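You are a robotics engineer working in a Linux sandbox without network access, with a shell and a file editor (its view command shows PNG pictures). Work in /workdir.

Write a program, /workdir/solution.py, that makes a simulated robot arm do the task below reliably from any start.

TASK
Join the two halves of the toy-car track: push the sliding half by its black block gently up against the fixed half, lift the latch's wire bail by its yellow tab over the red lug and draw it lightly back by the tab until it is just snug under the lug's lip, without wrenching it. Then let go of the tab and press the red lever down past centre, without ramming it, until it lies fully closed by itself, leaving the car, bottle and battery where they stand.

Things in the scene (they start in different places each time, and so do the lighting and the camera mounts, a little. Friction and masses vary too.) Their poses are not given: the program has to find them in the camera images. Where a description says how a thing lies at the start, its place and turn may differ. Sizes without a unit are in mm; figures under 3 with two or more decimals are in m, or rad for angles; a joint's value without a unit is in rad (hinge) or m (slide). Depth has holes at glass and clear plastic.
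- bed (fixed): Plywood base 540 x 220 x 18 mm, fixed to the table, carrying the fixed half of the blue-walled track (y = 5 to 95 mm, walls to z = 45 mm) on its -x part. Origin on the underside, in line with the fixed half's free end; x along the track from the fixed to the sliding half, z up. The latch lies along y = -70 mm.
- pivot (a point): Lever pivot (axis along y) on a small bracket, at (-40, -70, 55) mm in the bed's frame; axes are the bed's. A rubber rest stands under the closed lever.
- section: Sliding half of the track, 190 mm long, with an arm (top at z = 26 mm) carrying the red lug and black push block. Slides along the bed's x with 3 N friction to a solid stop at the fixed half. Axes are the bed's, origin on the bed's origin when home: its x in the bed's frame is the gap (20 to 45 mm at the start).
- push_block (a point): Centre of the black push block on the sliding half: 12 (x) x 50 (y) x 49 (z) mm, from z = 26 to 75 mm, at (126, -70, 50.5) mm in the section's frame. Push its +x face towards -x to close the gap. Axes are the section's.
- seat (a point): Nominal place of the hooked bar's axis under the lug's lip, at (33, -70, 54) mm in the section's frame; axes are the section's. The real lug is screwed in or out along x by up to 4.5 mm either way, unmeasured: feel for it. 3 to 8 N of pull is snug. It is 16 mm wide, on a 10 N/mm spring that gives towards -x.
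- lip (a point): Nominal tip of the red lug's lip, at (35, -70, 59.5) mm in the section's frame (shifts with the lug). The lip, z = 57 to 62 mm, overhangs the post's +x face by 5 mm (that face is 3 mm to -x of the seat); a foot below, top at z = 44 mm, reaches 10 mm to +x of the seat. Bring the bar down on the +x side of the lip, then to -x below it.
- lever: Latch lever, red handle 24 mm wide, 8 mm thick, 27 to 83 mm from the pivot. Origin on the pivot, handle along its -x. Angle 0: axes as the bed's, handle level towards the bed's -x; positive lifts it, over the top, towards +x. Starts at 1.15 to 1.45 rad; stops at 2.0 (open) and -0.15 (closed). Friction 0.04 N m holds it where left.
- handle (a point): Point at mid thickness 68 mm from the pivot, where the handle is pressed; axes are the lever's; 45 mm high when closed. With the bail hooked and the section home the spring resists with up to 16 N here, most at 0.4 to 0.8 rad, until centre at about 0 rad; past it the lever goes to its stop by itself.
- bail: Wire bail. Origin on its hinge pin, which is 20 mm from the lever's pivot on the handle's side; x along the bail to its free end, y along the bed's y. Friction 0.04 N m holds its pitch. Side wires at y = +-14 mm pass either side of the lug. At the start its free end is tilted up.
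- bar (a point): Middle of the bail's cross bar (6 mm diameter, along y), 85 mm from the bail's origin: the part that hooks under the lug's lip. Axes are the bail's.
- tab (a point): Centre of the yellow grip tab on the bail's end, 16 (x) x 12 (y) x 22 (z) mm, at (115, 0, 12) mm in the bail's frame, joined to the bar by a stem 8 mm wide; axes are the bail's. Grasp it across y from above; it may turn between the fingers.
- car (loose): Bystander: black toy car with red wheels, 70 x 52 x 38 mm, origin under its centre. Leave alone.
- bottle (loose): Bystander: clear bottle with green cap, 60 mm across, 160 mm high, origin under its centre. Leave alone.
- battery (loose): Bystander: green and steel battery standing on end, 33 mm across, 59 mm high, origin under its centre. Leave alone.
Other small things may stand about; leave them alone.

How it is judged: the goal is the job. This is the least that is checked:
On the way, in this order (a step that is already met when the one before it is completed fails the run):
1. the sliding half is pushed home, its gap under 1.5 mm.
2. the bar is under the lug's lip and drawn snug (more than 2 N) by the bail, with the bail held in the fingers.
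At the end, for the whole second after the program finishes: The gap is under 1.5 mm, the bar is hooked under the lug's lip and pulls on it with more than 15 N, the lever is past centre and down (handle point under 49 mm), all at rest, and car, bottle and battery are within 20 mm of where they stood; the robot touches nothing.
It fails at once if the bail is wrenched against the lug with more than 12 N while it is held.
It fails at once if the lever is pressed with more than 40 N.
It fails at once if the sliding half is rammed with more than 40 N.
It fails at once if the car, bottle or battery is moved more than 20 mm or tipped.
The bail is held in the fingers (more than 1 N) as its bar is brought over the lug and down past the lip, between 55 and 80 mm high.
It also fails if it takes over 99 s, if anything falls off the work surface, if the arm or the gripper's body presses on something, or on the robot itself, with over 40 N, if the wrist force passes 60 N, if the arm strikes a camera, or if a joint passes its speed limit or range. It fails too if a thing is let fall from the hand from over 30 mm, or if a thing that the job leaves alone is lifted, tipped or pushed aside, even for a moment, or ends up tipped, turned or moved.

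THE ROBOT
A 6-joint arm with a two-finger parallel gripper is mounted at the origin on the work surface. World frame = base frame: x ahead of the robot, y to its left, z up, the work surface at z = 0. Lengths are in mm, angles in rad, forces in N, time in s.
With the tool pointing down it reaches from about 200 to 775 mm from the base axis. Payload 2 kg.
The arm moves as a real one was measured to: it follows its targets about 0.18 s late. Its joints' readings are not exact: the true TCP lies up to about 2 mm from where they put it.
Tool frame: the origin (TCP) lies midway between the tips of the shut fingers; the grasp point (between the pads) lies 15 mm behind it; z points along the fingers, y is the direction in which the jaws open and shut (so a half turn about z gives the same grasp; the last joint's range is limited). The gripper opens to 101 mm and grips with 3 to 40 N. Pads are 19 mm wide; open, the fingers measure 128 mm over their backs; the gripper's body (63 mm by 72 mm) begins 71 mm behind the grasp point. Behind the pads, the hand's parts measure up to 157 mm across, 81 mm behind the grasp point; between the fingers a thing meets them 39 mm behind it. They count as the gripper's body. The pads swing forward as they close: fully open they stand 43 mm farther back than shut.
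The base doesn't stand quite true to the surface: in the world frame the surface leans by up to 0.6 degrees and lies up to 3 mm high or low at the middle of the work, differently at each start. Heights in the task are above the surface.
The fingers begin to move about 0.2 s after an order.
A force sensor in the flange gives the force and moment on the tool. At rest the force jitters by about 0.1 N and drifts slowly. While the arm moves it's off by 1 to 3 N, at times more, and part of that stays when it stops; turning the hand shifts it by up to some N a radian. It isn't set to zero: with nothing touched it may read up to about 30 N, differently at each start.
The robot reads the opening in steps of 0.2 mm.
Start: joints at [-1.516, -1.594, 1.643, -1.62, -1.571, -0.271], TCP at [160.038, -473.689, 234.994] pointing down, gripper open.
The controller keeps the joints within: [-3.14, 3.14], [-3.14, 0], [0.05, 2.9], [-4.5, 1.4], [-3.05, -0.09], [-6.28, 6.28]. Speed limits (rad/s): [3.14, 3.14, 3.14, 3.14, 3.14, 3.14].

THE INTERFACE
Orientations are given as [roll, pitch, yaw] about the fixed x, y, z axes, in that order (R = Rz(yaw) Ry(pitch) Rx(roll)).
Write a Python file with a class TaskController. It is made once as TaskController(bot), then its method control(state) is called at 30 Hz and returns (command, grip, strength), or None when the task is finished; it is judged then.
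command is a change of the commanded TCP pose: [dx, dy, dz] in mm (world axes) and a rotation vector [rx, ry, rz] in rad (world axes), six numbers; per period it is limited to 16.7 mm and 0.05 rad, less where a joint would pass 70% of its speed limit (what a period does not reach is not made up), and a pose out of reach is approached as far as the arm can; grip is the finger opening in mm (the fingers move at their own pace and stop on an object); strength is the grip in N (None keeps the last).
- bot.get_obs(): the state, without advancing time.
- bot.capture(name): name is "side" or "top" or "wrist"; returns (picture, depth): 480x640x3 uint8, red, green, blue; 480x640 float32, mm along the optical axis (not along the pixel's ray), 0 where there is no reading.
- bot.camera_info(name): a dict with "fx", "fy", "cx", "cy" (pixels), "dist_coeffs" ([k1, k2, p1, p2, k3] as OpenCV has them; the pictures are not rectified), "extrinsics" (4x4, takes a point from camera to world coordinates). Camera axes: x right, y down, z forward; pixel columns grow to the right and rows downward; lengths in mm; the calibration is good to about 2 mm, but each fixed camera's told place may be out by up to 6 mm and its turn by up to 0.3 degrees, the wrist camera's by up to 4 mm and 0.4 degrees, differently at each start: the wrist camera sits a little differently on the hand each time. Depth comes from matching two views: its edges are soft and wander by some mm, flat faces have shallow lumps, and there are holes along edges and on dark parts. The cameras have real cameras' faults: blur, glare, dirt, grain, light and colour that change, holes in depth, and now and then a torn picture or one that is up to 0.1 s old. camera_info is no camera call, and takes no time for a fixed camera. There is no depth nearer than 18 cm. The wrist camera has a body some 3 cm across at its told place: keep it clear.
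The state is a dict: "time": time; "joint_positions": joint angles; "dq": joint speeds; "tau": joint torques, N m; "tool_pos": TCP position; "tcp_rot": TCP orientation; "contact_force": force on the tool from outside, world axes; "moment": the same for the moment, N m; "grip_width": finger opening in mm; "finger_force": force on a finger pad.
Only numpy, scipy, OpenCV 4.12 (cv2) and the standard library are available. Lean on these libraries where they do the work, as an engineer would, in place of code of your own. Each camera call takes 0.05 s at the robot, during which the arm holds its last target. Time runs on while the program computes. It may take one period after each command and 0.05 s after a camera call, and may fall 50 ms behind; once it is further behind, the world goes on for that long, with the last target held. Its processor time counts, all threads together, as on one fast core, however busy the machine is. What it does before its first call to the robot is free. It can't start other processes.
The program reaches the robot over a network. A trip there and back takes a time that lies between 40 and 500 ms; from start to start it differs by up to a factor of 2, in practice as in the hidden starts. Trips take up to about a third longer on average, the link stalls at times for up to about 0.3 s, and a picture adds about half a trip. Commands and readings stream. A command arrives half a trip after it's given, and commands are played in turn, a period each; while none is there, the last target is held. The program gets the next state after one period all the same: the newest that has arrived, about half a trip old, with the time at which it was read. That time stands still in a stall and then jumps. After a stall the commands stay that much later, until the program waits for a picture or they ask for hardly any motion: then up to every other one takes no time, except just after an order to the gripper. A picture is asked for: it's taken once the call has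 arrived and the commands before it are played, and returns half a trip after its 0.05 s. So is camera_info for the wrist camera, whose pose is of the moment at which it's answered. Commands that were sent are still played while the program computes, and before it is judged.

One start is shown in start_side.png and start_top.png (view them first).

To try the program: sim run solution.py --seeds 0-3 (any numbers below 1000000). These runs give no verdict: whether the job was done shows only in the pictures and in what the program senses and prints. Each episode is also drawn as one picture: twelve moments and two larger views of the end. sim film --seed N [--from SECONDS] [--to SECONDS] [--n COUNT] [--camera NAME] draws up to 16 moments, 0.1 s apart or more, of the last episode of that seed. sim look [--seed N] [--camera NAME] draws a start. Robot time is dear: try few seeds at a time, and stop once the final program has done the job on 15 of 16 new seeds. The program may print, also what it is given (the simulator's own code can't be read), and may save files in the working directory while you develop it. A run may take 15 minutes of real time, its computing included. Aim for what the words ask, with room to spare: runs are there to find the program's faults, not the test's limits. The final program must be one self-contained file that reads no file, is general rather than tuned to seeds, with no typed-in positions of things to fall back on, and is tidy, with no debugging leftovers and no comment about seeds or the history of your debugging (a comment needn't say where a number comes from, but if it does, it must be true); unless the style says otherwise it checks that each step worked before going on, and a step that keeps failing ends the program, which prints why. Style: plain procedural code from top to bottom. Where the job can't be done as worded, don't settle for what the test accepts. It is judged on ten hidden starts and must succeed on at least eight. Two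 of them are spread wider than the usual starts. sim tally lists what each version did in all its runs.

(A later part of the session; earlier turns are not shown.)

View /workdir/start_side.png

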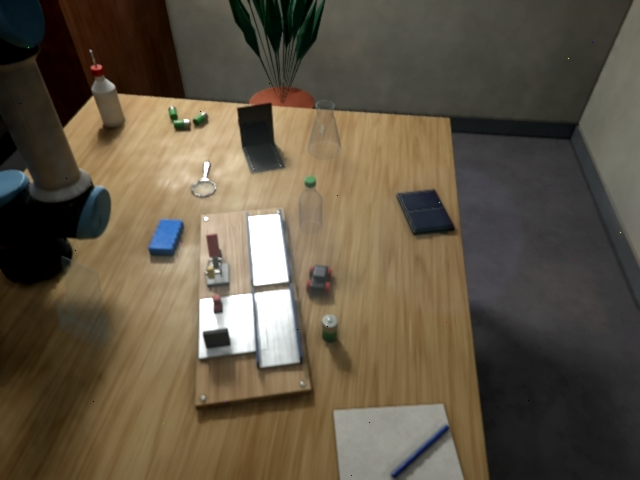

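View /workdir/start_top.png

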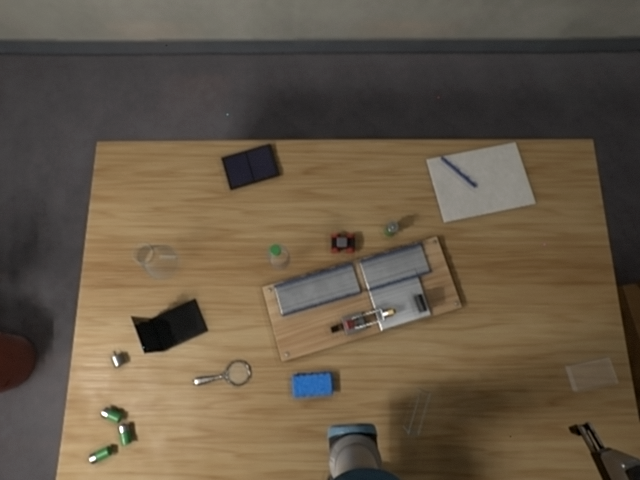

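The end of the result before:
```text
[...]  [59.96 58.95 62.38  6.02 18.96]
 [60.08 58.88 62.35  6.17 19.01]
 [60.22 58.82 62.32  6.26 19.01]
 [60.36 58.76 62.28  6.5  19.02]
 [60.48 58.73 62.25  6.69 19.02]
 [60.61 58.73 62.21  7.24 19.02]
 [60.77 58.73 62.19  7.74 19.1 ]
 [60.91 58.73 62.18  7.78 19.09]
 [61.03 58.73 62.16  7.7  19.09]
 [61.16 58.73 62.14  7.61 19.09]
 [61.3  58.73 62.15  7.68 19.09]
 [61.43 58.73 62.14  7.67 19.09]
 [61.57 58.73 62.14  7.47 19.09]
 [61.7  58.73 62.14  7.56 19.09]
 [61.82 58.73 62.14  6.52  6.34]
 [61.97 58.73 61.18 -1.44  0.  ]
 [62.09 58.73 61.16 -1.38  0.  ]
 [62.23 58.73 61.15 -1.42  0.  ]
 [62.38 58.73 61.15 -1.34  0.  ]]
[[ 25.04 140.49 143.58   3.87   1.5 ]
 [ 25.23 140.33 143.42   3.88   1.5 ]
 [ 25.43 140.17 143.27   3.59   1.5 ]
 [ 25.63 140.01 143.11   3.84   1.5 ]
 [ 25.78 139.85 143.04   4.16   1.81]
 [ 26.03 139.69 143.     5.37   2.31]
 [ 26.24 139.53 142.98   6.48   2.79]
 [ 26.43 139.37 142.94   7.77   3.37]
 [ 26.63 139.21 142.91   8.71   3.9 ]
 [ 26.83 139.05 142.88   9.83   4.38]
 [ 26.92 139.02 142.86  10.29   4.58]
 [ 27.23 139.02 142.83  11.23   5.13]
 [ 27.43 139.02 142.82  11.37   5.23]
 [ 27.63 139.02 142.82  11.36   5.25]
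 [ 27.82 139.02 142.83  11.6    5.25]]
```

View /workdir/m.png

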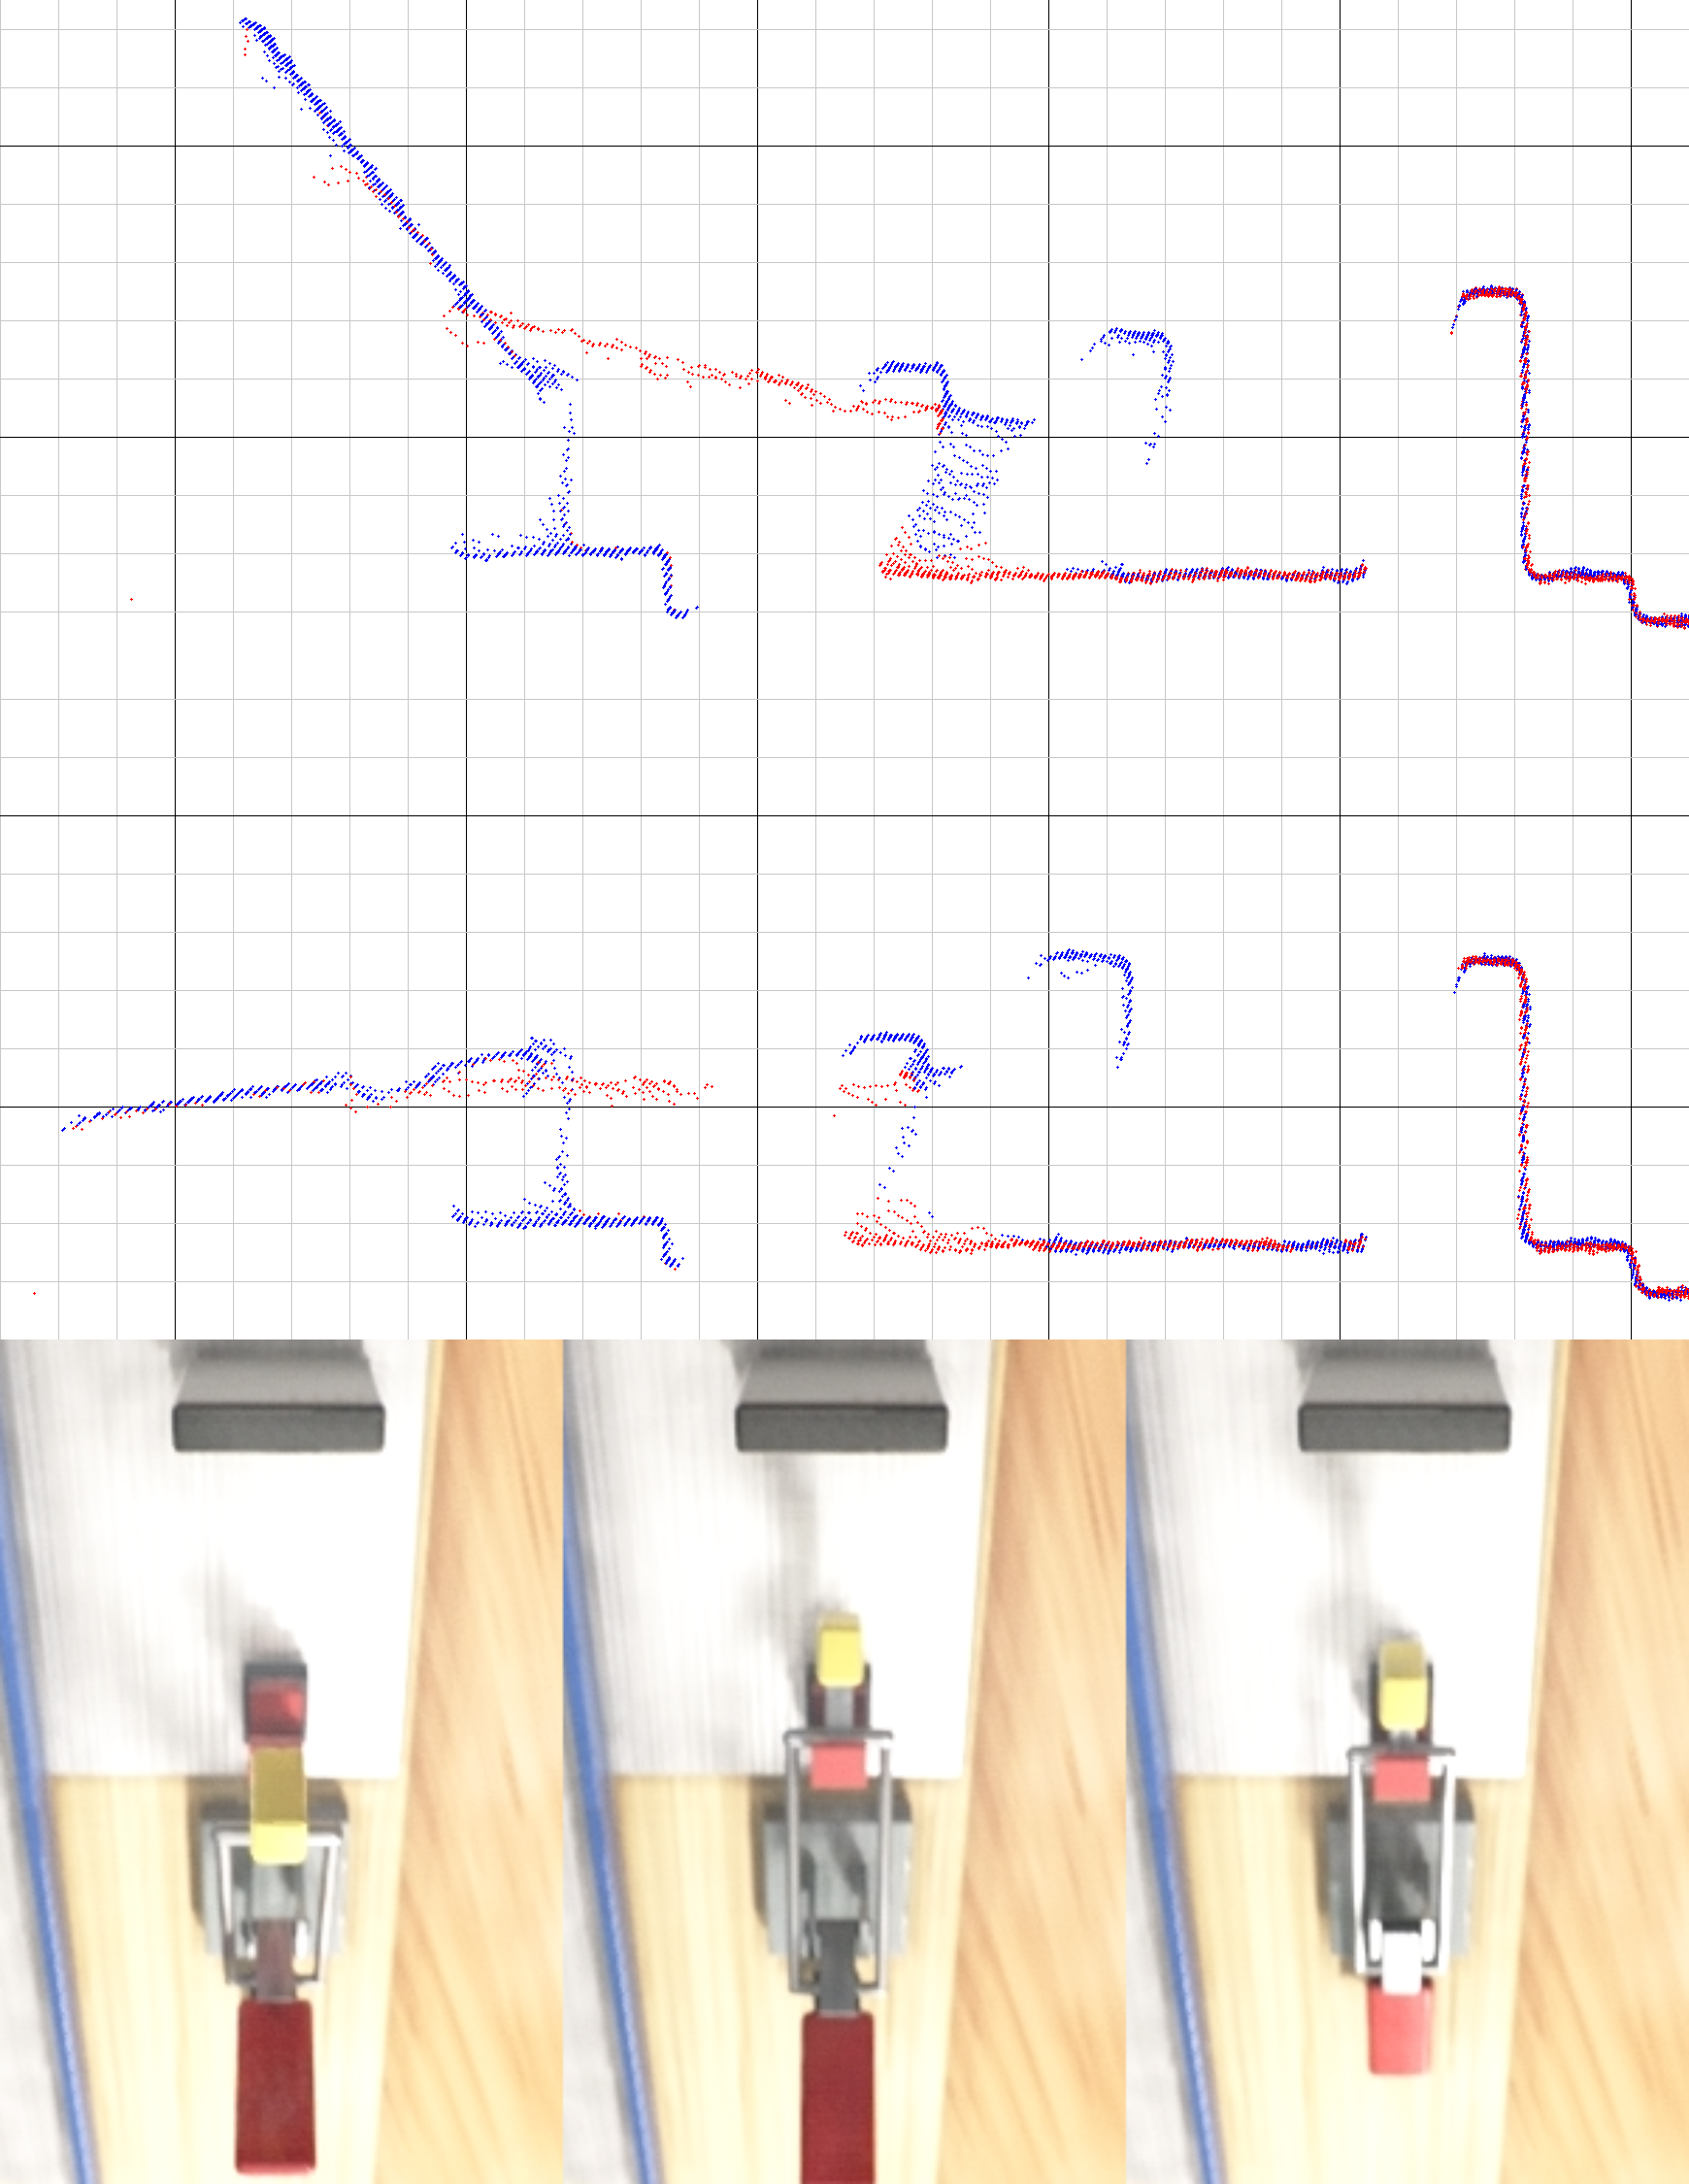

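```bash
cd /workdir; cat > solution.py <<'E'
"""Join the two halves of the toy-car track and close their toggle latch.

The top camera finds the bed roughly. Two wrist-camera views then fit a model of the whole
mechanism. The hand pushes the sliding half home, hooks the bail and presses the lever; each
step ends by feel and is checked with another picture.

Lengths are in mm, angles in rad, forces in N, and places in the bed's frame unless said
otherwise. A function that takes robot time is a generator of one command per period.
"""
from types import SimpleNamespace

import cv2
import numpy as np
from scipy.optimize import least_squares
from scipy.spatial.transform import Rotation

X, Y, Z = np.eye(3)
TRIES = 3


class Failure(Exception):
    """A step did not work; the message says why."""


def turn(rotvec):
    return Rotation.from_rotvec(rotvec).as_matrix()


# ---------------------------------------------------------------- the mechanism

LATCH_Y = -70.0
PIVOT = np.array([-40.0, LATCH_Y, 55.0])
CRANK = 20.0                    # from the pivot to the bail's hinge pin
BAIL_LENGTH = 85.0              # from the hinge pin to the bar
TAB_X = 115.0                   # from the hinge pin to the tab
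TAB_WIDTH = 12.0
BLOCK_FACE_X = 132.0            # the push block's +x face when the section is home
SEAT_X = 33.0                   # nominal place of the hooked bar
LUG_PLAY = 4.5                  # how far the lug may be screwed in or out
BAR_LOWEST, BAR_HIGHEST = 47.0, 54.0    # the bar on the lug's foot, and against its lip

# Shapes as boxes (x0, x1, y0, y1, z0, z1), each in the frame of its body. The lug's frame
# is the section's, shifted with the lug.
SHAPES = {
    "bed": [(-900, 900, -900, 900, -50, 0),             # table
            (-270, 270, -115, 105, 0, 18),              # base
            (-240, 0, 5, 95, 10, 26),                   # track floor
            (-240, 0, 5, 10, 10, 45),                   # walls
            (-240, 0, 90, 95, 10, 45),
            (-75, -15, -95, -45, 10, 30),               # bracket
            (-48, -32, -81, -59, 20, 61),
            (-112, -92, -80, -60, 10, 41)],             # rubber rest
    "section": [(0, 190, 5, 95, 10, 26),                # track floor
                (0, 190, 5, 10, 10, 45),                # walls
                (0, 190, 90, 95, 10, 45),
                (0, 150, -110, 10, 10, 26),             # arm
                (120, 132, -95, -45, 20, 75)],          # push block
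    "lever": [(-83, -27, -12, 12, -4, 4)],              # handle
    "lug": [(22, 30, -78, -62, 34, 62),                 # post
            (22, 35, -78, -62, 57, 62),                 # lip
            (22, 43, -78, -62, 34, 44)],                # foot
    "bail": [(0, 85, -16, -12, -2, 2),                  # side wires
             (0, 85, 12, 16, -2, 2),
             (82.5, 87.5, -16, 16, -2.5, 2.5),          # bar
             (85, 115, -4, 4, -3, 3),                   # stem
             (107, 123, -6, 6, 1, 23)],                 # tab
}
BODIES = tuple(SHAPES)
BOXES = np.array([box for body in BODIES for box in SHAPES[body]], float)
BOX_BODY = np.array([body for body in BODIES for _ in SHAPES[body]])
BOX_CENTRE = (BOXES[:, 1::2] + BOXES[:, ::2]) / 2
BOX_HALF = (BOXES[:, 1::2] - BOXES[:, ::2]) / 2

# The scene is one vector: the bed's place and turn (a rotation vector) in the world, the wrist
# camera's mounting error in its own axes, and the gap, the lug's shift, the lever's angle and
# the bail's pitch (positive with its free end up).
BED_PLACE, BED_TURN, CAMERA_SHIFT, CAMERA_TURN = (slice(i, i + 3) for i in (0, 3, 6, 9))
GAP, LUG, LEVER, PITCH = 12, 13, 14, 15


def hinge_pin(lever):
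    return PIVOT - CRANK * turn(lever * Y) @ X


def along_bail(lever, pitch, distance):
    return hinge_pin(lever) + distance * turn(-pitch * Y) @ X


def angles_for_bar(x, z):
    """The lever's angle and the bail's pitch that put the bar at (x, z)."""
    dx, dz = x - PIVOT[0], z - PIVOT[2]
    reach = np.hypot(dx, dz)
    cosine = (BAIL_LENGTH ** 2 - reach ** 2 - CRANK ** 2) / (2 * reach * CRANK)
    lever = np.arccos(np.clip(cosine, -1, 1)) - np.arctan2(dz, dx)
    pin = hinge_pin(lever)
    return np.array([lever, np.arctan2(z - pin[2], x - pin[0])])


def body_poses(scene):
    """The origin and axes of each body."""
    return {"bed": (np.zeros(3), np.eye(3)),
            "section": (scene[GAP] * X, np.eye(3)),
            "lever": (PIVOT, turn(scene[LEVER] * Y)),
            "lug": ((scene[GAP] + scene[LUG]) * X, np.eye(3)),
            "bail": (hinge_pin(scene[LEVER]), turn(-scene[PITCH] * Y))}


# ---------------------------------------------------------------- vision

# For each moving body: its value in the scene, and the values to try for it.
SEARCHES = {"section": (GAP, np.arange(-2, 60, 2.0)),
            "lever": (LEVER, np.arange(-0.15, 2.0, 0.03)),
            "lug": (LUG, np.arange(-10, 6, 0.5)),
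            "bail": (PITCH, np.arange(-0.4, 1.1, 0.02))}
# How far each value of the scene may be from its earlier estimate; 0 keeps it fixed.
FIRST_SPREAD = np.array([10] * 3 + [0.03] * 3 + [1.5] * 3 + [0.002] * 3 + [30, 8, 1, 1])
LATER_SPREAD = np.array([0.5] * 3 + [0.001] * 3 + [0] * 6 + [30, 8, 1, 1])


def camera_points(depth, info):
    """The depth picture as points in the camera's frame, without those on its edges."""
    depth = cv2.medianBlur(depth, 3)
    jump = cv2.morphologyEx(depth, cv2.MORPH_GRADIENT, np.ones((3, 3), np.uint8))
    rows, cols = np.nonzero((depth > 0) & (jump < 0.025 * depth))
    if len(rows) < 0.1 * depth.size:
        raise Failure("the picture has hardly any depth")
    matrix = np.array([[info["fx"], 0, info["cx"]], [0, info["fy"], info["cy"]], [0, 0, 1]])
    pixels = np.column_stack([cols, rows]).astype(float).reshape(-1, 1, 2)
    rays = cv2.undistortPoints(pixels, matrix, np.array(info["dist_coeffs"], float))
    return np.column_stack([rays.reshape(-1, 2), np.ones(len(rows))]) * depth[rows, cols, None]


def rough_scene(depth, info):
    """Find the bed by matching its relief against a height map from the top camera."""
    extrinsics = np.array(info["extrinsics"])
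    points = camera_points(depth, info) @ extrinsics[:3, :3].T + extrinsics[:3, 3]
    cell, cells, corner = 5.0, 280, np.array([-150.0, -700.0])
    index = np.floor((points[:, :2] - corner) / cell).astype(int)
    keep = ((index >= 0) & (index < cells)).all(axis=1) & (np.abs(points[:, 2]) < 200)
    points, index = points[keep], index[keep, 1] * cells + index[keep, 0]

    basis = np.column_stack([points[:, :2], np.ones(len(points))])
    height = points[:, 2]
    for tolerance in (20, 10, 6, 5, 4):
        level = np.flatnonzero(np.abs(height) < tolerance)[::7]
        table = np.linalg.lstsq(basis[level], points[level, 2], rcond=None)[0]
        height = points[:, 2] - basis @ table

    tallest = 30
    sums, counts = (cv2.blur(np.bincount(index, weights, cells ** 2).reshape(cells, cells), (3, 3))
                    for weights in (np.clip(height, 0, tallest), np.ones(len(index))))
    relief = (sums / np.maximum(counts, 1e-3)).astype(np.float32)

    scene = np.zeros(16)
    scene[GAP:] = 32, 0, 1.3, 0.3           # typical values, from which the fit starts
    y, x = np.mgrid[-135 + cell / 2:135:cell, -290 + cell / 2:290:cell]
    template = np.zeros(x.shape, np.float32)
    for body, shift in (("bed", 0), ("section", scene[GAP])):
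        for x0, x1, y0, y1, _, top in SHAPES[body]:
            inside = (x > x0 + shift) & (x < x1 + shift) & (y > y0) & (y < y1)
            template[inside] = np.maximum(template[inside], min(top, tallest))

    matches = []
    for degrees in range(-180, 180, 2):
        warp = cv2.getRotationMatrix2D(((cells - 1) / 2, (cells - 1) / 2), degrees, 1)
        turned = cv2.warpAffine(relief, warp, (cells, cells))
        error, _, spot, _ = cv2.minMaxLoc(cv2.matchTemplate(turned, template, cv2.TM_SQDIFF))
        middle = np.add(spot, (np.array(template.shape[::-1]) - 1) / 2)
        matches.append((error, degrees, cv2.invertAffineTransform(warp) @ [*middle, 1]))
    error, degrees, middle = min(matches, key=lambda match: match[0])
    if np.sqrt(error / template.size) > 8:
        raise Failure("nothing in the top camera's picture has the bed's shape")
    xy = corner + (middle + 0.5) * cell
    scene[BED_PLACE] = *xy, table @ [*xy, 1]
    scene[BED_TURN] = np.radians(degrees) * Z
    return scene


def bed_points(scene, views):
    """The points of wrist-camera views, each (points, extrinsics), in the bed's frame."""
    bed_axes = turn(scene[BED_TURN])
    clouds = []
    for points, extrinsics in views:
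        axes = bed_axes.T @ extrinsics[:3, :3]
        origin = bed_axes.T @ (extrinsics[:3, 3] - scene[BED_PLACE]) + axes @ scene[CAMERA_SHIFT]
        clouds.append(points @ (axes @ turn(scene[CAMERA_TURN])).T + origin)
    return np.vstack(clouds)


def make_view(scene, depth, info):
    """A sample of the points on and around the bed, half of them from the latch."""
    points, extrinsics = camera_points(depth, info), np.array(info["extrinsics"])
    x, y, z = bed_points(scene, [(points, extrinsics)]).T
    near = (np.abs(x) < 260) & (y > -135) & (y < 100) & (z < 200)
    latch = near & (np.abs(y - LATCH_Y) < 35) & (z > 35)
    rng = np.random.default_rng(0)
    picks = [rng.permutation(np.flatnonzero(mask))[:2000] for mask in (latch, near & ~latch)]
    if min(len(pick) for pick in picks) < 300:
        raise Failure("the wrist camera does not see the latch")
    return points[np.concatenate(picks)], extrinsics


def box_distance(offsets, half):
    """Signed distance from a box's surface of points given relative to its centre."""
    excess = np.abs(offsets) - half
    return np.linalg.norm(np.maximum(excess, 0), axis=-1) + np.minimum(excess.max(axis=-1), 0)


def distances(scene, points, bodies):
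    """Signed distance of each point (rows) from each box of the bodies (columns)."""
    poses = body_poses(scene)
    columns = []
    for body in bodies:
        origin, axes = poses[body]
        local, own = (points - origin) @ axes, BOX_BODY == body
        columns.append(box_distance(local[:, None] - BOX_CENTRE[own], BOX_HALF[own]))
    return np.hstack(columns)


def search(scene, views, body):
    """Place a body where it explains most points, together with the bodies listed before it."""
    index, values = SEARCHES[body]
    scene = scene.copy()
    points = bed_points(scene, views)[::3]
    others = distances(scene, points, BODIES[:BODIES.index(body)]).min(axis=1)
    scores = []
    for value in values:
        scene[index] = value
        distance = np.minimum(others, distances(scene, points, [body]).min(axis=1))
        scores.append(np.exp(-(distance / 2.5) ** 2).sum())
    scene[index] = values[np.argmax(scores)]
    return scene


def refine(scene, views, prior, spread, tolerances, bodies=BODIES):
    """Fit the scene to the views: one round of nearest boxes and least squares per tolerance."""
    scene, free = scene.copy(), spread > 0
    boxes = np.flatnonzero(np.isin(BOX_BODY, bodies))

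    def residuals(values, nearest, members, weight):
        trial = scene.copy()
        trial[free] = values
        points, poses = bed_points(trial, views), body_poses(trial)
        for body, own in zip(bodies, members):
            origin, axes = poses[body]
            points[own] = (points[own] - origin) @ axes
        misfit = weight * box_distance(points - BOX_CENTRE[nearest], BOX_HALF[nearest])
        return np.concatenate([misfit, (values - prior[free]) / spread[free]])

    for tolerance in tolerances:
        distance = distances(scene, bed_points(scene, views), bodies)
        nearest = boxes[distance.argmin(axis=1)]
        members = [np.flatnonzero(BOX_BODY[nearest] == body) for body in bodies]
        weight = 0.3 / (1 + (distance.min(axis=1) / tolerance) ** 2)
        scene[free] = least_squares(residuals, scene[free], x_scale=spread[free], max_nfev=2,
                                    args=(nearest, members, weight)).x
    return scene


def fit_scene(prior, views, spread):
    """Fit bed and section first, then the latch, and make sure that the result fits."""
    scene = search(prior, views, "section")
    scene = refine(scene, views, scene, spread * (np.arange(len(spread)) <= GAP), (8, 5, 3, 2),
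                   ("bed", "section"))
    for body in SEARCHES:
        scene = search(scene, views, body)
    scene = refine(scene, views, prior, spread, (2, 1.5, 1, 1, 1))
    for view in views:
        explained = np.abs(distances(scene, bed_points(scene, [view]), BODIES)) < 1.5
        if explained.any(axis=1).mean() < 0.75:
            raise Failure("the wrist camera's picture does not match the mechanism")
        for body in ("section", "lever", "bail"):
            if explained[:, BOX_BODY == body].any(axis=1).sum() < 40:
                raise Failure(f"the wrist camera does not see the {body}")
    return scene


# ---------------------------------------------------------------- motion

PERIOD = 1 / 30
DOWN = np.diag([1.0, -1.0, -1.0])       # tool pointing down, jaws across the latch
OPEN, AJAR, SHUT = 101, 32, 0           # finger openings
PAD_HALF_WIDTH = 9.5
ARM_STIFFNESS = 8.0                     # N/mm by which the arm yields, roughly
CAMERA_PLACE = np.array([87.0, -8.0, -173.0])       # wrist camera in the tool frame, roughly
CAMERA_AXIS = np.array([-0.384, 0.0, 0.923])

# The robot: its last state, the commanded pose (target, attitude) and grip, the force
# sensor's zero, and the frame (place, axes) in which poses and forces are expressed.
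arm = SimpleNamespace()


def use_bed_frame(scene):
    place, axes = scene[BED_PLACE], turn(scene[BED_TURN])
    arm.target = axes.T @ (arm.axes @ arm.target + arm.place - place)
    arm.attitude = axes.T @ arm.axes @ arm.attitude
    arm.place, arm.axes = place, axes


def position():
    return arm.axes.T @ (arm.state["tool_pos"] - arm.place)


def attitude():
    return arm.axes.T @ Rotation.from_euler("xyz", arm.state["tcp_rot"]).as_matrix()


def force():
    """The force on the tool. The sensor's zero turns with the hand."""
    return arm.axes.T @ arm.state["contact_force"] - attitude() @ arm.force_zero


def pitched(pitch):
    return turn(-pitch * Y) @ DOWN


def send(target, new_attitude):
    """Command a pose for one period."""
    shift = target - arm.target
    twist = Rotation.from_matrix(new_attitude @ arm.attitude.T).as_rotvec()
    arm.target, arm.attitude = target, new_attitude
    command = np.concatenate([arm.axes @ shift, arm.axes @ twist])
    arm.state = yield command, arm.opening, arm.strength


def hold(seconds):
    """Stay put; return the mean force."""
    forces = []
    for _ in range(round(seconds / PERIOD)):
        yield from send(arm.target, arm.attitude)
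        forces.append(force())
    return np.mean(forces, axis=0)


def wait_for(condition, seconds):
    """Stay put until the condition is met or the time is up; return whether it is met."""
    for _ in range(round(seconds / PERIOD)):
        if condition():
            return True
        yield from send(arm.target, arm.attitude)
    return condition()


def zero_force():
    mean = yield from hold(0.2)
    arm.force_zero = arm.force_zero + attitude().T @ mean


def follow(path, seconds, force_limit=np.inf):
    """Run smoothly through the poses path(0) to path(1)."""
    count = int(np.ceil(seconds / PERIOD))
    for s in np.arange(1, count + 1) / count:
        yield from send(*path(s * s * (3 - 2 * s)))
        if np.linalg.norm(force()) > force_limit:
            raise Failure(f"the hand met more than {force_limit} N on its way")


def move(target, new_attitude, speed=200, force_limit=np.inf):
    """Move in a straight line."""
    start, start_attitude = arm.target, arm.attitude
    twist = Rotation.from_matrix(new_attitude @ start_attitude.T).as_rotvec()
    seconds = max(0.4, np.linalg.norm(target - start) / speed, np.linalg.norm(twist) / 0.7)
    yield from follow(lambda s: (start + s * (target - start), turn(s * twist) @ start_attitude),
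                      seconds, force_limit)


def go_to(target, new_attitude, speed=200, force_limit=np.inf):
    """Move through free space and wait until there, making up for what was not reached."""
    for _ in range(TRIES):
        yield from move(target, new_attitude, speed, force_limit)
        if (yield from wait_for(lambda: np.linalg.norm(position() - target) < 0.2, 2.0)):
            return
        arm.target, arm.attitude = position(), attitude()
    raise Failure("the arm cannot reach its place")


def catch_up():
    """Wait until the arm, which may be yielding to a force, has played out its commands."""
    yield from wait_for(lambda: np.linalg.norm(position() - arm.target) < 1.5, 1.5)
    yield from hold(0.3)


def feel(path, length, direction, rise, drag, speed, lead):
    """Creep along path(distance) until the force against the direction rises by `rise`.

    The rise is counted from the drag felt a little earlier on the way; `drag` stands in
    for that at first. Readings come late, so the hand slows down whenever its command is
    more than `lead` ahead of them: that bounds the force that it can run into.
    Returns the distance commanded and the drag before the contact.
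    """
    start = position() @ direction
    distance, places, resistances = 0.0, [], []
    while distance < length:
        places.append(position() @ direction - start)
        resistances.append(-force() @ direction)
        earlier = [resistance for place, resistance in zip(places, resistances)
                   if max(0.7, places[-1] - 2.0) < place < places[-1] - 0.8]
        if len(earlier) >= 3:
            drag = np.median(earlier)
        if np.mean(resistances[-2:]) > drag + rise:
            return distance, drag
        ahead = (arm.target - position()) @ direction - max(drag, 0) / ARM_STIFFNESS
        distance += PERIOD * (speed if ahead < lead else 0.3)
        yield from send(*path(distance))
    raise Failure("the hand felt no stop where there should be one")


# ---------------------------------------------------------------- looking

def view_pose(subject, tool_attitude, distance):
    """The pose in which the wrist camera looks at the subject from a distance."""
    return subject - tool_attitude @ (CAMERA_PLACE + distance * CAMERA_AXIS), tool_attitude


SIDE_VIEW = view_pose(np.array([25, LATCH_Y, 100]), turn(-np.pi / 2 * Z) @ pitched(-0.35), 265)
END_VIEW = view_pose(np.array([20, LATCH_Y, 75]), pitched(-0.2), 310)


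def find_bed():
    for _ in range(TRIES):
        yield from hold(PERIOD)
        try:
            return rough_scene(arm.bot.capture("top")[1], arm.bot.camera_info("top"))
        except Failure as failure:
            print(f"Looking for the bed: {failure}.")
    raise Failure("the bed cannot be found")


def look(scene, poses, spread):
    """Take a wrist-camera picture from each pose and fit the scene to them."""
    use_bed_frame(scene)
    arm.opening = OPEN
    for _ in range(TRIES):
        try:
            views = []
            for pose in poses:
                yield from go_to(*pose)
                yield from wait_for(lambda: arm.state["grip_width"] > OPEN - 5, 1.0)
                yield from hold(0.1)
                depth = arm.bot.capture("wrist")[1]
                views.append(make_view(scene, depth, arm.bot.camera_info("wrist")))
            scene = fit_scene(scene, views, spread)
        except Failure as failure:
            print(f"Looking at the latch: {failure}.")
        else:
            use_bed_frame(scene)
            return scene
    raise Failure("the latch cannot be made out")


# ---------------------------------------------------------------- the steps

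def push_section_home(scene):
    """Push the block with the side of the shut fingers until the section is at its stop."""
    arm.opening, arm.strength = SHUT, 30
    home = np.array([BLOCK_FACE_X + PAD_HALF_WIDTH, LATCH_Y, 55])
    start = home + (scene[GAP] + 10) * X
    yield from move(start + 60 * Z, DOWN)
    yield from go_to(start, DOWN, speed=80)
    yield from zero_force()
    nearly = home + 5 * X
    yield from move(nearly, DOWN, speed=15, force_limit=15)
    yield from catch_up()
    yield from feel(lambda distance: (nearly - distance * X, DOWN), 10, -X,
                    rise=3, drag=5, speed=2.0, lead=0.9)
    yield from hold(0.3)


def check_section(scene):
    if scene[GAP] > 1.2:
        raise Failure(f"the gap is {scene[GAP]:.1f} mm")


def holding_tab(angles, sideways=0.0):
    """The pose of a hand that holds the tab squarely, for (lever angle, bail pitch)."""
    lever, pitch = angles
    return along_bail(lever, pitch, TAB_X) + sideways * Y, pitched(pitch)


def grasp_tab(angles):
    """Close lightly on the tab, centre the hand by feel and grip; return the sideways shift."""
    target, tool_attitude = holding_tab(angles)
    arm.opening = AJAR
    yield from go_to(target - 45 * tool_attitude[:, 2], tool_attitude)
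    yield from zero_force()
    yield from go_to(target, tool_attitude, speed=50, force_limit=10)
    yield from zero_force()
    arm.opening, arm.strength = SHUT, 5
    yield from wait_for(lambda: arm.state["finger_force"] > 2, 2.0)
    sideways = 0.0
    for _ in range(5):
        push = (yield from hold(0.25))[1]
        if abs(push) < 1.5:
            break
        sideways += push / ARM_STIFFNESS
        yield from move(*holding_tab(angles, sideways))
        yield from catch_up()
    arm.strength = 15
    yield from wait_for(lambda: arm.state["finger_force"] > 10, 1.5)
    check_grip()
    return sideways


def check_grip():
    if abs(arm.state["grip_width"] - TAB_WIDTH) > 2.5 or arm.state["finger_force"] < 5:
        raise Failure("the tab is not in the fingers")


def hook_bail(scene):
    """Carry the bar over the lug, lower it beyond the lip and draw it back until snug."""
    angles = scene[[LEVER, PITCH]]
    sideways = yield from grasp_tab(angles)

    beyond = SEAT_X + np.clip(scene[LUG], -LUG_PLAY, LUG_PLAY) + 10.5
    high = min(along_bail(*angles, BAIL_LENGTH)[2], 80)
    low = (BAR_LOWEST + BAR_HIGHEST) / 2 + 0.5
    over = angles_for_bar(beyond, high)

    def bar_at(x, z):
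        return holding_tab(angles_for_bar(x, z), sideways)

    yield from follow(lambda s: holding_tab(angles + s * (over - angles), sideways), 2.0, 14)
    yield from follow(lambda s: bar_at(beyond, high + s * (low - high)), 2.5, 14)
    yield from catch_up()
    check_grip()

    # The hinges' friction drags as much as a snug bail pulls, so only the rise counts as pull.
    drawn, drag = yield from feel(lambda distance: bar_at(beyond - distance, low), 16, -X,
                                  rise=2.5, drag=7, speed=1.2, lead=0.7)
    for _ in range(5):
        yield from hold(0.7)
        pull = (yield from hold(0.2))[0] - drag
        if pull > 4:
            check_grip()
            return
        drawn += min((5.5 - pull) / 5, 0.6)
        yield from move(*bar_at(beyond - drawn, low))
    raise Failure("the bail does not come snug")


def check_bail(scene):
    check_section(scene)
    x, _, z = along_bail(scene[LEVER], scene[PITCH], BAIL_LENGTH)
    if abs(x - SEAT_X - scene[LUG]) > 3.5 or not BAR_LOWEST - 2 < z < BAR_HIGHEST + 2:
        raise Failure(f"the bar is not under the lip but at x = {x:.1f}, z = {z:.1f} mm")


def pressing_handle(lever):
    """The pose in which the edge of the fingertips lies on the handle's upper face."""
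    return PIVOT + turn(lever * Y) @ [-74, 0, 4] + PAD_HALF_WIDTH * X, DOWN


def press_lever(scene):
    """Follow the handle's arc to centre with shut fingers, then creep down to its stop."""
    arm.opening, arm.strength = SHUT, 30
    lever = max(scene[LEVER], 0) + 0.18
    start, _ = pressing_handle(lever)
    yield from move(np.array([start[0], LATCH_Y, 165]), DOWN)
    yield from go_to(start, DOWN, speed=70)
    yield from zero_force()
    yield from follow(lambda s: pressing_handle((1 - s) * lever), 1 + 3 * lever, force_limit=28)
    yield from catch_up()
    centre = arm.target
    yield from feel(lambda distance: (centre - distance * Z, DOWN), 15, -Z,
                    rise=3, drag=5, speed=3.0, lead=1.0)


def check_lever(scene):
    check_bail(scene)
    if scene[LEVER] > -0.11:
        raise Failure(f"the lever is not down but at {scene[LEVER]:.2f} rad")


def withdraw():
    """Let go of the tab if it is held, ease off and rise clear of the latch."""
    if TAB_WIDTH / 2 < arm.state["grip_width"] < AJAR - 5:
        arm.opening = AJAR
        yield from wait_for(lambda: arm.state["grip_width"] > AJAR - 5, 2.0)
    yield from move(arm.target + 3 * (X + Z), arm.attitude)
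    yield from move(np.append(arm.target[:2], max(arm.target[2], 150)), arm.attitude, speed=120)


def job():
    scene = yield from find_bed()
    scene = yield from look(scene, [SIDE_VIEW, END_VIEW], FIRST_SPREAD)
    for name, step, check in (("pushing the section home", push_section_home, check_section),
                              ("hooking the bail", hook_bail, check_bail),
                              ("pressing the lever", press_lever, check_lever)):
        for _ in range(TRIES):
            trouble = None
            try:
                yield from step(scene)
            except Failure as failure:
                trouble = failure
            yield from withdraw()
            scene = yield from look(scene, [END_VIEW], LATER_SPREAD)
            try:
                check(scene)
            except Failure as failure:
                trouble = trouble or failure
            if trouble is None:
                break
            print(f"Trouble in {name}: {trouble}.")
        else:
            raise Failure(f"{name} failed {TRIES} times: {trouble}")
    print("The track is joined and the latch is closed.")


class TaskController:
    def __init__(self, bot):
        arm.bot, arm.state = bot, bot.get_obs()
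        arm.place, arm.axes = np.zeros(3), np.eye(3)
        arm.target, arm.attitude = position(), attitude()
        arm.opening, arm.strength = OPEN, 10
        arm.force_zero = attitude().T @ arm.state["contact_force"]
        self.commands, self.started = job(), False

    def control(self, state):
        try:
            command = self.commands.send(state if self.started else None)
        except StopIteration:
            return None
        except Failure as failure:
            print(f"Giving up: {failure}.")
            return None
        self.started = True
        return command
E
cat > dev/t3.py <<'E'
import sys,time,pickle,glob; sys.path.insert(0,'.')
from solution import *
np.set_printoptions(precision=3,suppress=True,linewidth=170)
def stats(s,views):
    o=[]
    for view in views:
        e=np.abs(distances(s,bed_points(s,[view]),BODIES))<1.5
        o.append((round(float(e.any(1).mean()),2),[int(e[:,BOX_BODY==b].any(1).sum()) for b in BODIES[1:]]))
    return o
rng=np.random.default_rng(1)
for f in sys.argv[2:]:
    R=pickle.load(open(f,'rb'))['rec']; print(f)
    s0=rough_scene(R[0][2],R[0][3])
    for k in range(int(sys.argv[1]),-1,-1):
        s=s0.copy()
        if k: s[:3]+=rng.uniform(-1,1,3)*[9,9,4]; s[5]+=rng.uniform(-.035,.035)
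        t=time.process_time(); views=[make_view(s,r[2],r[3]) for r in R[1:3]]
        try: s=fit_scene(s,views,FIRST_SPREAD)
        except Failure as e: print(e)
        print((s-s0)[:6],s[6:],stats(s,views),round(time.process_time()-t,2))
    for r in R[3:]:
        views=[make_view(s,r[2],r[3])]; p=s; s=fit_scene(s,views,LATER_SPREAD); print((s-p)[:3],s[12:],along_bail(s[14],s[15],85),stats(s,views))
E
OMP_NUM_THREADS=1 python3 dev/t3.py 8 data/r_42051.pkl
```

```text
data/r_42051.pkl
[-6.75   3.587  0.376  0.     0.006  0.007] [-1.437 -0.595 -0.516  0.002  0.004  0.004 33.718 -1.564  1.283  0.368] [(0.96, [1113, 410, 152, 447]), (0.93, [1878, 622, 296, 285])] 0.91
[-6.736  3.61   0.609  0.001  0.006  0.007] [-1.51  -0.643 -0.689  0.002  0.004  0.004 33.894 -2.107  1.283  0.369] [(0.96, [1132, 443, 158, 452]), (0.93, [1861, 633, 270, 295])] 0.88
[-6.184  3.695  0.445  0.     0.006  0.007] [-0.852 -0.25  -0.28   0.002  0.004  0.004 33.451 -1.727  1.279  0.37 ] [(0.97, [1132, 457, 154, 441]), (0.92, [1872, 642, 270, 300])] 0.82
[-6.771  3.626  0.458  0.     0.006  0.007] [-1.46  -0.636 -0.58   0.002  0.004  0.004 33.799 -1.601  1.284  0.368] [(0.96, [1094, 421, 174, 426]), (0.93, [1807, 628, 294, 296])] 0.81
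[-6.973  3.431  0.347 -0.     0.006  0.007] [-1.469 -0.674 -0.579  0.002  0.004  0.004 33.677 -1.666  1.282  0.37 ] [(0.96, [1119, 412, 156, 419]), (0.94, [1835, 625, 291, 291])] 0.81
[-4.176  4.971  0.311  0.001  0.007  0.009] [ 0.483  0.879  0.788  0.002  0.005  0.004 33.444 -1.565  1.279  0.37 ] [(0.96, [1032, 456, 186, 475]), (0.84, [1679, 626, 243, 222])] 0.88
[-5.783  3.955  0.398  0.001  0.006  0.006] [-0.69  -0.059 -0.09   0.002  0.004  0.004 33.609 -1.195  1.282  0.369] [(0.96, [1130, 447, 177, 429]), (0.91, [1811, 636, 283, 293])] 0.88
[-7.074  3.343  0.451  0.     0.006  0.003] [-1.449 -0.614 -0.625  0.002  0.004  0.004 33.867 -1.494  1.283  0.368] [(0.96, [1062, 428, 193, 425]), (0.93, [1857, 637, 289, 280])] 0.83
[-6.901  3.645  0.496  0.001  0.005  0.008] [-1.546 -0.684 -0.652  0.002  0.004  0.004 33.822 -1.266  1.284  0.369] [(0.96, [1081, 445, 167, 418]), (0.94, [1888, 628, 299, 274])] 0.79
[-0.133  0.212  0.25 ] [-0.175 -0.997  1.281  0.368] [ 33.582 -70.    104.753] [(0.95, [1915, 616, 157, 299])]
[0.023 0.109 0.073] [ 0.013  0.379  0.913 -0.223] [ 30.669 -70.     52.059] [(0.94, [1928, 572, 124, 280])]
[-0.126 -0.072  0.076] [-0.323 -2.961 -0.143  0.005] [ 25.202 -70.     52.601] [(0.95, [2148, 325, 167, 317])]
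```

```bash
cd /workdir; python3 - <<'E'
s=open('solution.py').read()
s=s.replace('''            "lug": (LUG, np.arange(-10, 6, 0.5)),
''','').replace("# For each moving body: its value in the scene, and the values to try for it.","# For a body that is searched for: its value in the scene, and the values to try.")
s=s.replace("[30, 8, 1, 1]","[30, 0, 1, 1]")
s=s.replace('''def refine(scene''','''def lug_shift(scene, views):
    """The lug's shift, from the two ends of its top face; unchanged if that is hidden."""
    x0, x1, _, _, _, top = SHAPES["lug"][1]
    x, y, z = bed_points(scene, views).T
    x = x - scene[GAP] - (x0 + x1) / 2
    x = x[(np.abs(x) < 16) & (np.abs(y - LATCH_Y) < 7) & (np.abs(z - top) < 1.5)]
    if len(x) < 20:
        return scene[LUG]
    ends = np.percentile(x, [4, 96])
    return ends.mean() if 0.65 < np.ptp(ends) / (x1 - x0) < 1.2 else scene[LUG]


def refine(scene''')
s=s.replace('''    scene = search(prior, views, "section")
    scene = refine(scene, views, scene, spread * (np.arange(len(spread)) <= GAP), (8, 5, 3, 2),
                   ("bed", "section"))
    for body in SEARCHES:
        scene = search(scene, views, body)
    scene = refine(scene, views, prior, spread, (2, 1.5, 1, 1, 1))
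''','''    scene = search(prior, views, "section")
    scene = refine(scene, views, prior, spread * (np.arange(len(spread)) <= GAP),
                   (10, 8, 6, 4, 3, 2), ("bed", "section"))
    scene = search(search(scene, views, "section"), views, "lever")
    scene[LUG] = lug_shift(scene, views)
    scene = refine(search(scene, views, "bail"), views, prior, spread, (3, 2, 2, 1.5, 1, 1))
    scene[LUG] = lug_shift(scene, views)
''')
open('solution.py','w').write(s)
E
OMP_NUM_THREADS=1 python3 dev/t3.py 8 data/r_42051.pkl
cat > dev/mk.py <<'E'
# solution + logging wrapper that only observes
s=open('solution.py').read()
s+='''

np.set_printoptions(precision=2,suppress=True,linewidth=170)
def _wrap(name, show):
    f = globals()[name]
    def g(*a, **k):
        t = arm.state['time']
        r = yield from f(*a, **k)
        print('%5.1f-%5.1f %s' % (t, arm.state['time'], name), *show(r))
        return r
    globals()[name] = g
_wrap('look', lambda s: (np.r_[s[:3], np.degrees(s[5])], s[6:9], s[12:], 'bar', along_bail(s[14], s[15], 85)[::2]))
_wrap('feel', lambda r: (np.array(r), position(), force()))
_wrap('grasp_tab', lambda r: (np.array([r, arm.state['grip_width']]), force()))
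for _n in ('push_section_home', 'hook_bail', 'press_lever'): _wrap(_n, lambda r: (position(), force()))
'''+open('dev/wrap.py').read()
open('dev/try.py','w').write(s)
E
python3 dev/mk.py; sim run dev/try.py --seeds 1-3
```

```text
data/r_42051.pkl
[-6.902  3.502  0.373  0.     0.006  0.007] [-1.508 -0.671 -0.583  0.002  0.004  0.004 33.61  -1.218  1.282  0.369] [(0.96, [1112, 411, 152, 447]), (0.93, [1885, 621, 298, 284])] 0.97
[-6.813  3.599  0.595  0.001  0.006  0.007] [-1.497 -0.673 -0.712  0.002  0.004  0.004 33.736 -1.254  1.283  0.369] [(0.96, [1132, 444, 158, 451]), (0.93, [1870, 634, 272, 295])] 0.9
[-6.779  3.485  0.489  0.     0.006  0.007] [-1.305 -0.617 -0.611  0.002  0.004  0.004 33.521 -0.88   1.28   0.369] [(0.96, [1129, 456, 155, 438]), (0.93, [1931, 637, 267, 300])] 0.9
[-6.787  3.616  0.45   0.     0.006  0.007] [-1.448 -0.634 -0.578  0.002  0.004  0.004 33.719 -1.212  1.283  0.368] [(0.96, [1094, 421, 174, 426]), (0.93, [1806, 628, 293, 297])] 0.98
[-6.966  3.469  0.344  0.     0.006  0.007] [-1.477 -0.666 -0.572  0.002  0.004  0.004 33.697 -1.156  1.282  0.369] [(0.96, [1120, 412, 157, 418]), (0.94, [1834, 624, 291, 291])] 0.96
[-6.65   3.543  0.524  0.001  0.005  0.007] [-1.427 -0.638 -0.584  0.002  0.004  0.004 33.828 -1.632  1.282  0.369] [(0.95, [1034, 455, 189, 473]), (0.93, [1836, 667, 303, 313])] 0.86
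[-6.887  3.532  0.45   0.     0.006  0.007] [-1.425 -0.672 -0.641  0.002  0.004  0.004 33.562 -0.678  1.282  0.369] [(0.96, [1129, 447, 180, 425]), (0.93, [1906, 634, 289, 287])] 0.89
[-6.894  3.559  0.428 -0.     0.006  0.007] [-1.365 -0.59  -0.598  0.002  0.004  0.004 33.656 -1.264  1.282  0.369] [(0.96, [1066, 428, 189, 429]), (0.94, [1857, 638, 291, 283])] 0.91
[-7.06   3.572  0.498  0.001  0.005  0.008] [-1.629 -0.768 -0.726  0.002  0.004  0.004 33.719 -1.207  1.284  0.369] [(0.96, [1079, 445, 168, 418]), (0.94, [1886, 630, 295, 271])] 0.88
[-0.097  0.214  0.27 ] [-0.161 -1.207  1.28   0.368] [ 33.572 -70.    104.751] [(0.95, [1896, 616, 159, 297])]
[-0.031  0.111  0.028] [-0.018 -1.973  0.913 -0.222] [ 30.676 -70.     52.085] [(0.94, [1978, 569, 133, 276])]
[-0.129 -0.063  0.086] [-0.337 -4.967 -0.142  0.005] [ 25.201 -70.     52.624] [(0.95, [2127, 327, 171, 314])]
seed 1: ran (79.1 s, 2.36 s of it while the program computed)
  peaks (forces smoothed over 0.04 s; joint_speed as a share of its limit): {'wrist_N': 10.67, 'joint_speed': 0.43}
  printed:
      0.0-  7.9 look [680.79 168.11  -1.28 -73.28] [ 2.25 -1.34 -0.79] [26.19 -2.68  1.38  0.25] bar [38.59 95.59]
     13.6- 16.2 feel [5.15 3.17] [142.69 -69.97  55.03] [ 6.48  0.32 -3.36]
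      7.9- 16.6 push_section_home [142.63 -69.98  55.03] [ 8.33  0.57 -4.05]
     17.8- 19.0 look [680.46 168.25  -0.98 -73.29] [ 2.25 -1.34 -0.79] [ 0.26 -2.68  1.38  0.25] bar [38.66 95.36]
     19.0- 23.4 grasp_tab [ 0.   11.36] [-0.33 -0.94  0.69]
     28.4- 29.5 feel [1.36 7.  ] [ 69.16 -70.01  42.64] [ 9.5  -0.35  0.91]
     37.8- 38.8 look [680.4  168.32  -0.85 -73.29] [ 2.25 -1.34 -0.79] [ 0.14 -1.63  1.35 -0.28] bar [37.28 50.65]
    Trouble in hooking the bail: the bail does not come snug.
     38.8- 43.3 grasp_tab [ 0.   11.36] [-0.14 -0.16  0.03]
     48.1- 58.7 feel [12.54  3.28] [ 59.74 -70.02  44.43] [ 5.82 -0.87  0.1 ]
     38.8- 60.9 hook_bail [ 59.36 -69.98  44.85] [ 7.86 -1.95  0.13]
     62.6- 63.7 look [680.33 168.22  -0.79 -73.29] [ 2.25 -1.34 -0.79] [ 0.43 -2.92  0.87 -0.22] bar [30.09 51.77]
     70.8- 74.3 feel [10.05 -0.02] [-104.48  -69.92   50.  ] [-0.43 -1.51  4.04]
     63.7- 74.3 press_lever [-104.48  -69.92   50.  ] [-0.43 -1.51  4.04]
     75.6- 77.1 look [680.32 168.5   -0.75 -73.3 ] [ 2.25 -1.34 -0.79] [ 0.39 -6.09 -0.16  0.  ] bar [25.24 52.17]
    The track is joined and the latch is closed.
    /workdir/data/r_41310.pkl
seed 2: ran (73.94 s, 2.36 s of it while the program computed)
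  peaks (forces smoothed over 0.04 s; joint_speed as a share of its limit): {'wrist_N': 10.24, 'joint_speed': 0.54}
  printed:
      0.0-  7.3 look [ 617.    -34.17   -2.95 -104.89] [-0.17 -2.43 -1.91] [37.78 -1.3   1.21  0.41] bar [ 30.86 107.45]
     13.7- 16.3 feel [5.21 2.75] [142.59 -70.03  55.02] [ 6.01 -0.63 -0.28]
      7.3- 16.6 push_section_home [142.51 -70.03  55.04] [ 8.27 -0.56 -1.13]
     17.8- 19.2 look [ 616.73  -34.1    -2.76 -104.89] [-0.17 -2.43 -1.91] [-0.11 -1.3   1.2   0.42] bar [ 30.53 107.94]
     19.2- 24.6 grasp_tab [-0.24 11.36] [ 0.16 -0.81  0.61]
     29.6- 29.6 feel [0. 7.] [ 70.83 -70.15  42.74] [10.32  0.04  0.93]
     19.2- 31.8 hook_bail [ 70.67 -70.14  42.63] [12.66 -0.09  0.83]
     33.5- 34.5 look [ 616.79  -33.68   -2.74 -104.9 ] [-0.17 -2.43 -1.91] [ 0.31 -0.61  1.64 -0.3 ] bar [42.62 50.1 ]
    Trouble in hooking the bail: the bar is not under the lip but at x = 42.6, z = 50.1 mm.
     34.5- 38.8 grasp_tab [ 0.   11.36] [ 0.53 -0.22 -0.04]
     43.6- 53.9 feel [12.29  2.62] [ 60.8  -70.03  43.82] [ 5.29 -1.78 -0.74]
     34.5- 56.1 hook_bail [ 60.43 -70.    44.05] [ 7.44 -2.51  0.05]
     57.8- 58.9 look [ 616.65  -33.67   -2.72 -104.9 ] [-0.17 -2.43 -1.91] [ 0.42 -0.61  0.97 -0.24] bar [31.24 51.27]
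     66.2- 69.2 feel [9.1 0.2] [-104.49  -69.92   50.86] [ 0.04 -0.93  4.09]
     58.9- 69.2 press_lever [-104.49  -69.92   50.86] [ 0.04 -0.93  4.09]
     70.4- 72.0 look [ 616.72  -33.67   -2.72 -104.9 ] [-0.17 -2.43 -1.91] [ 0.44 -7.04 -0.15  0.  ] bar [25.22 52.13]
    The track is joined and the latch is closed.
    /workdir/data/r_41202.pkl
seed 3: ran (58.84 s, 2.04 s of it while the program computed)
  peaks (forces smoothed over 0.04 s; joint_speed as a share of its limit): {'wrist_N': 12.91, 'joint_speed': 0.55}
  printed:
      0.0-  7.0 look [491.52  93.72  -3.65 -86.85] [-0.03  0.83  0.54] [36.33  1.98  1.23  0.41] bar [ 31.22 108.02]
     13.3- 15.8 feel [4.88 3.23] [142.81 -70.03  55.01] [ 6.68  1.19 -4.52]
      7.0- 16.1 push_section_home [142.72 -70.04  55.03] [10.28  1.82 -6.43]
     17.3- 18.6 look [491.24  93.76  -3.39 -86.86] [-0.03  0.83  0.54] [-0.44  1.98  1.23  0.41] bar [ 31.15 108.  ]
     18.6- 23.0 grasp_tab [ 0.  11.2] [0.74 0.07 0.47]
     27.8- 37.7 feel [11.88  3.92] [ 63.55 -69.85  43.24] [ 6.58 -0.07  2.06]
     18.6- 39.9 hook_bail [ 63.16 -69.81  43.4 ] [ 8.68 -0.6   2.38]
     41.7- 42.7 look [491.12  93.51  -3.29 -86.86] [-0.03  0.83  0.54] [-1.01  2.09  1.16 -0.27] bar [33.96 50.72]
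     50.5- 54.1 feel [11.   -0.22] [-104.49  -69.92   49.01] [ 0.74 -1.66  5.16]
     42.7- 54.1 press_lever [-104.49  -69.92   49.01] [ 0.74 -1.66  5.16]
     55.4- 56.9 look [491.08  93.9   -3.29 -86.86] [-0.03  0.83  0.54] [-0.18 -5.78 -0.15  0.  ] bar [25.24 51.92]
    The track is joined and the latch is closed.
    /workdir/data/r_41487.pkl
seed 1 drawn, picture: /workdir/pics/film_7_1.png
seed 2 drawn, picture: /workdir/pics/film_7_2.png
seed 3 drawn, picture: /workdir/pics/film_7_3.png
3 run
```

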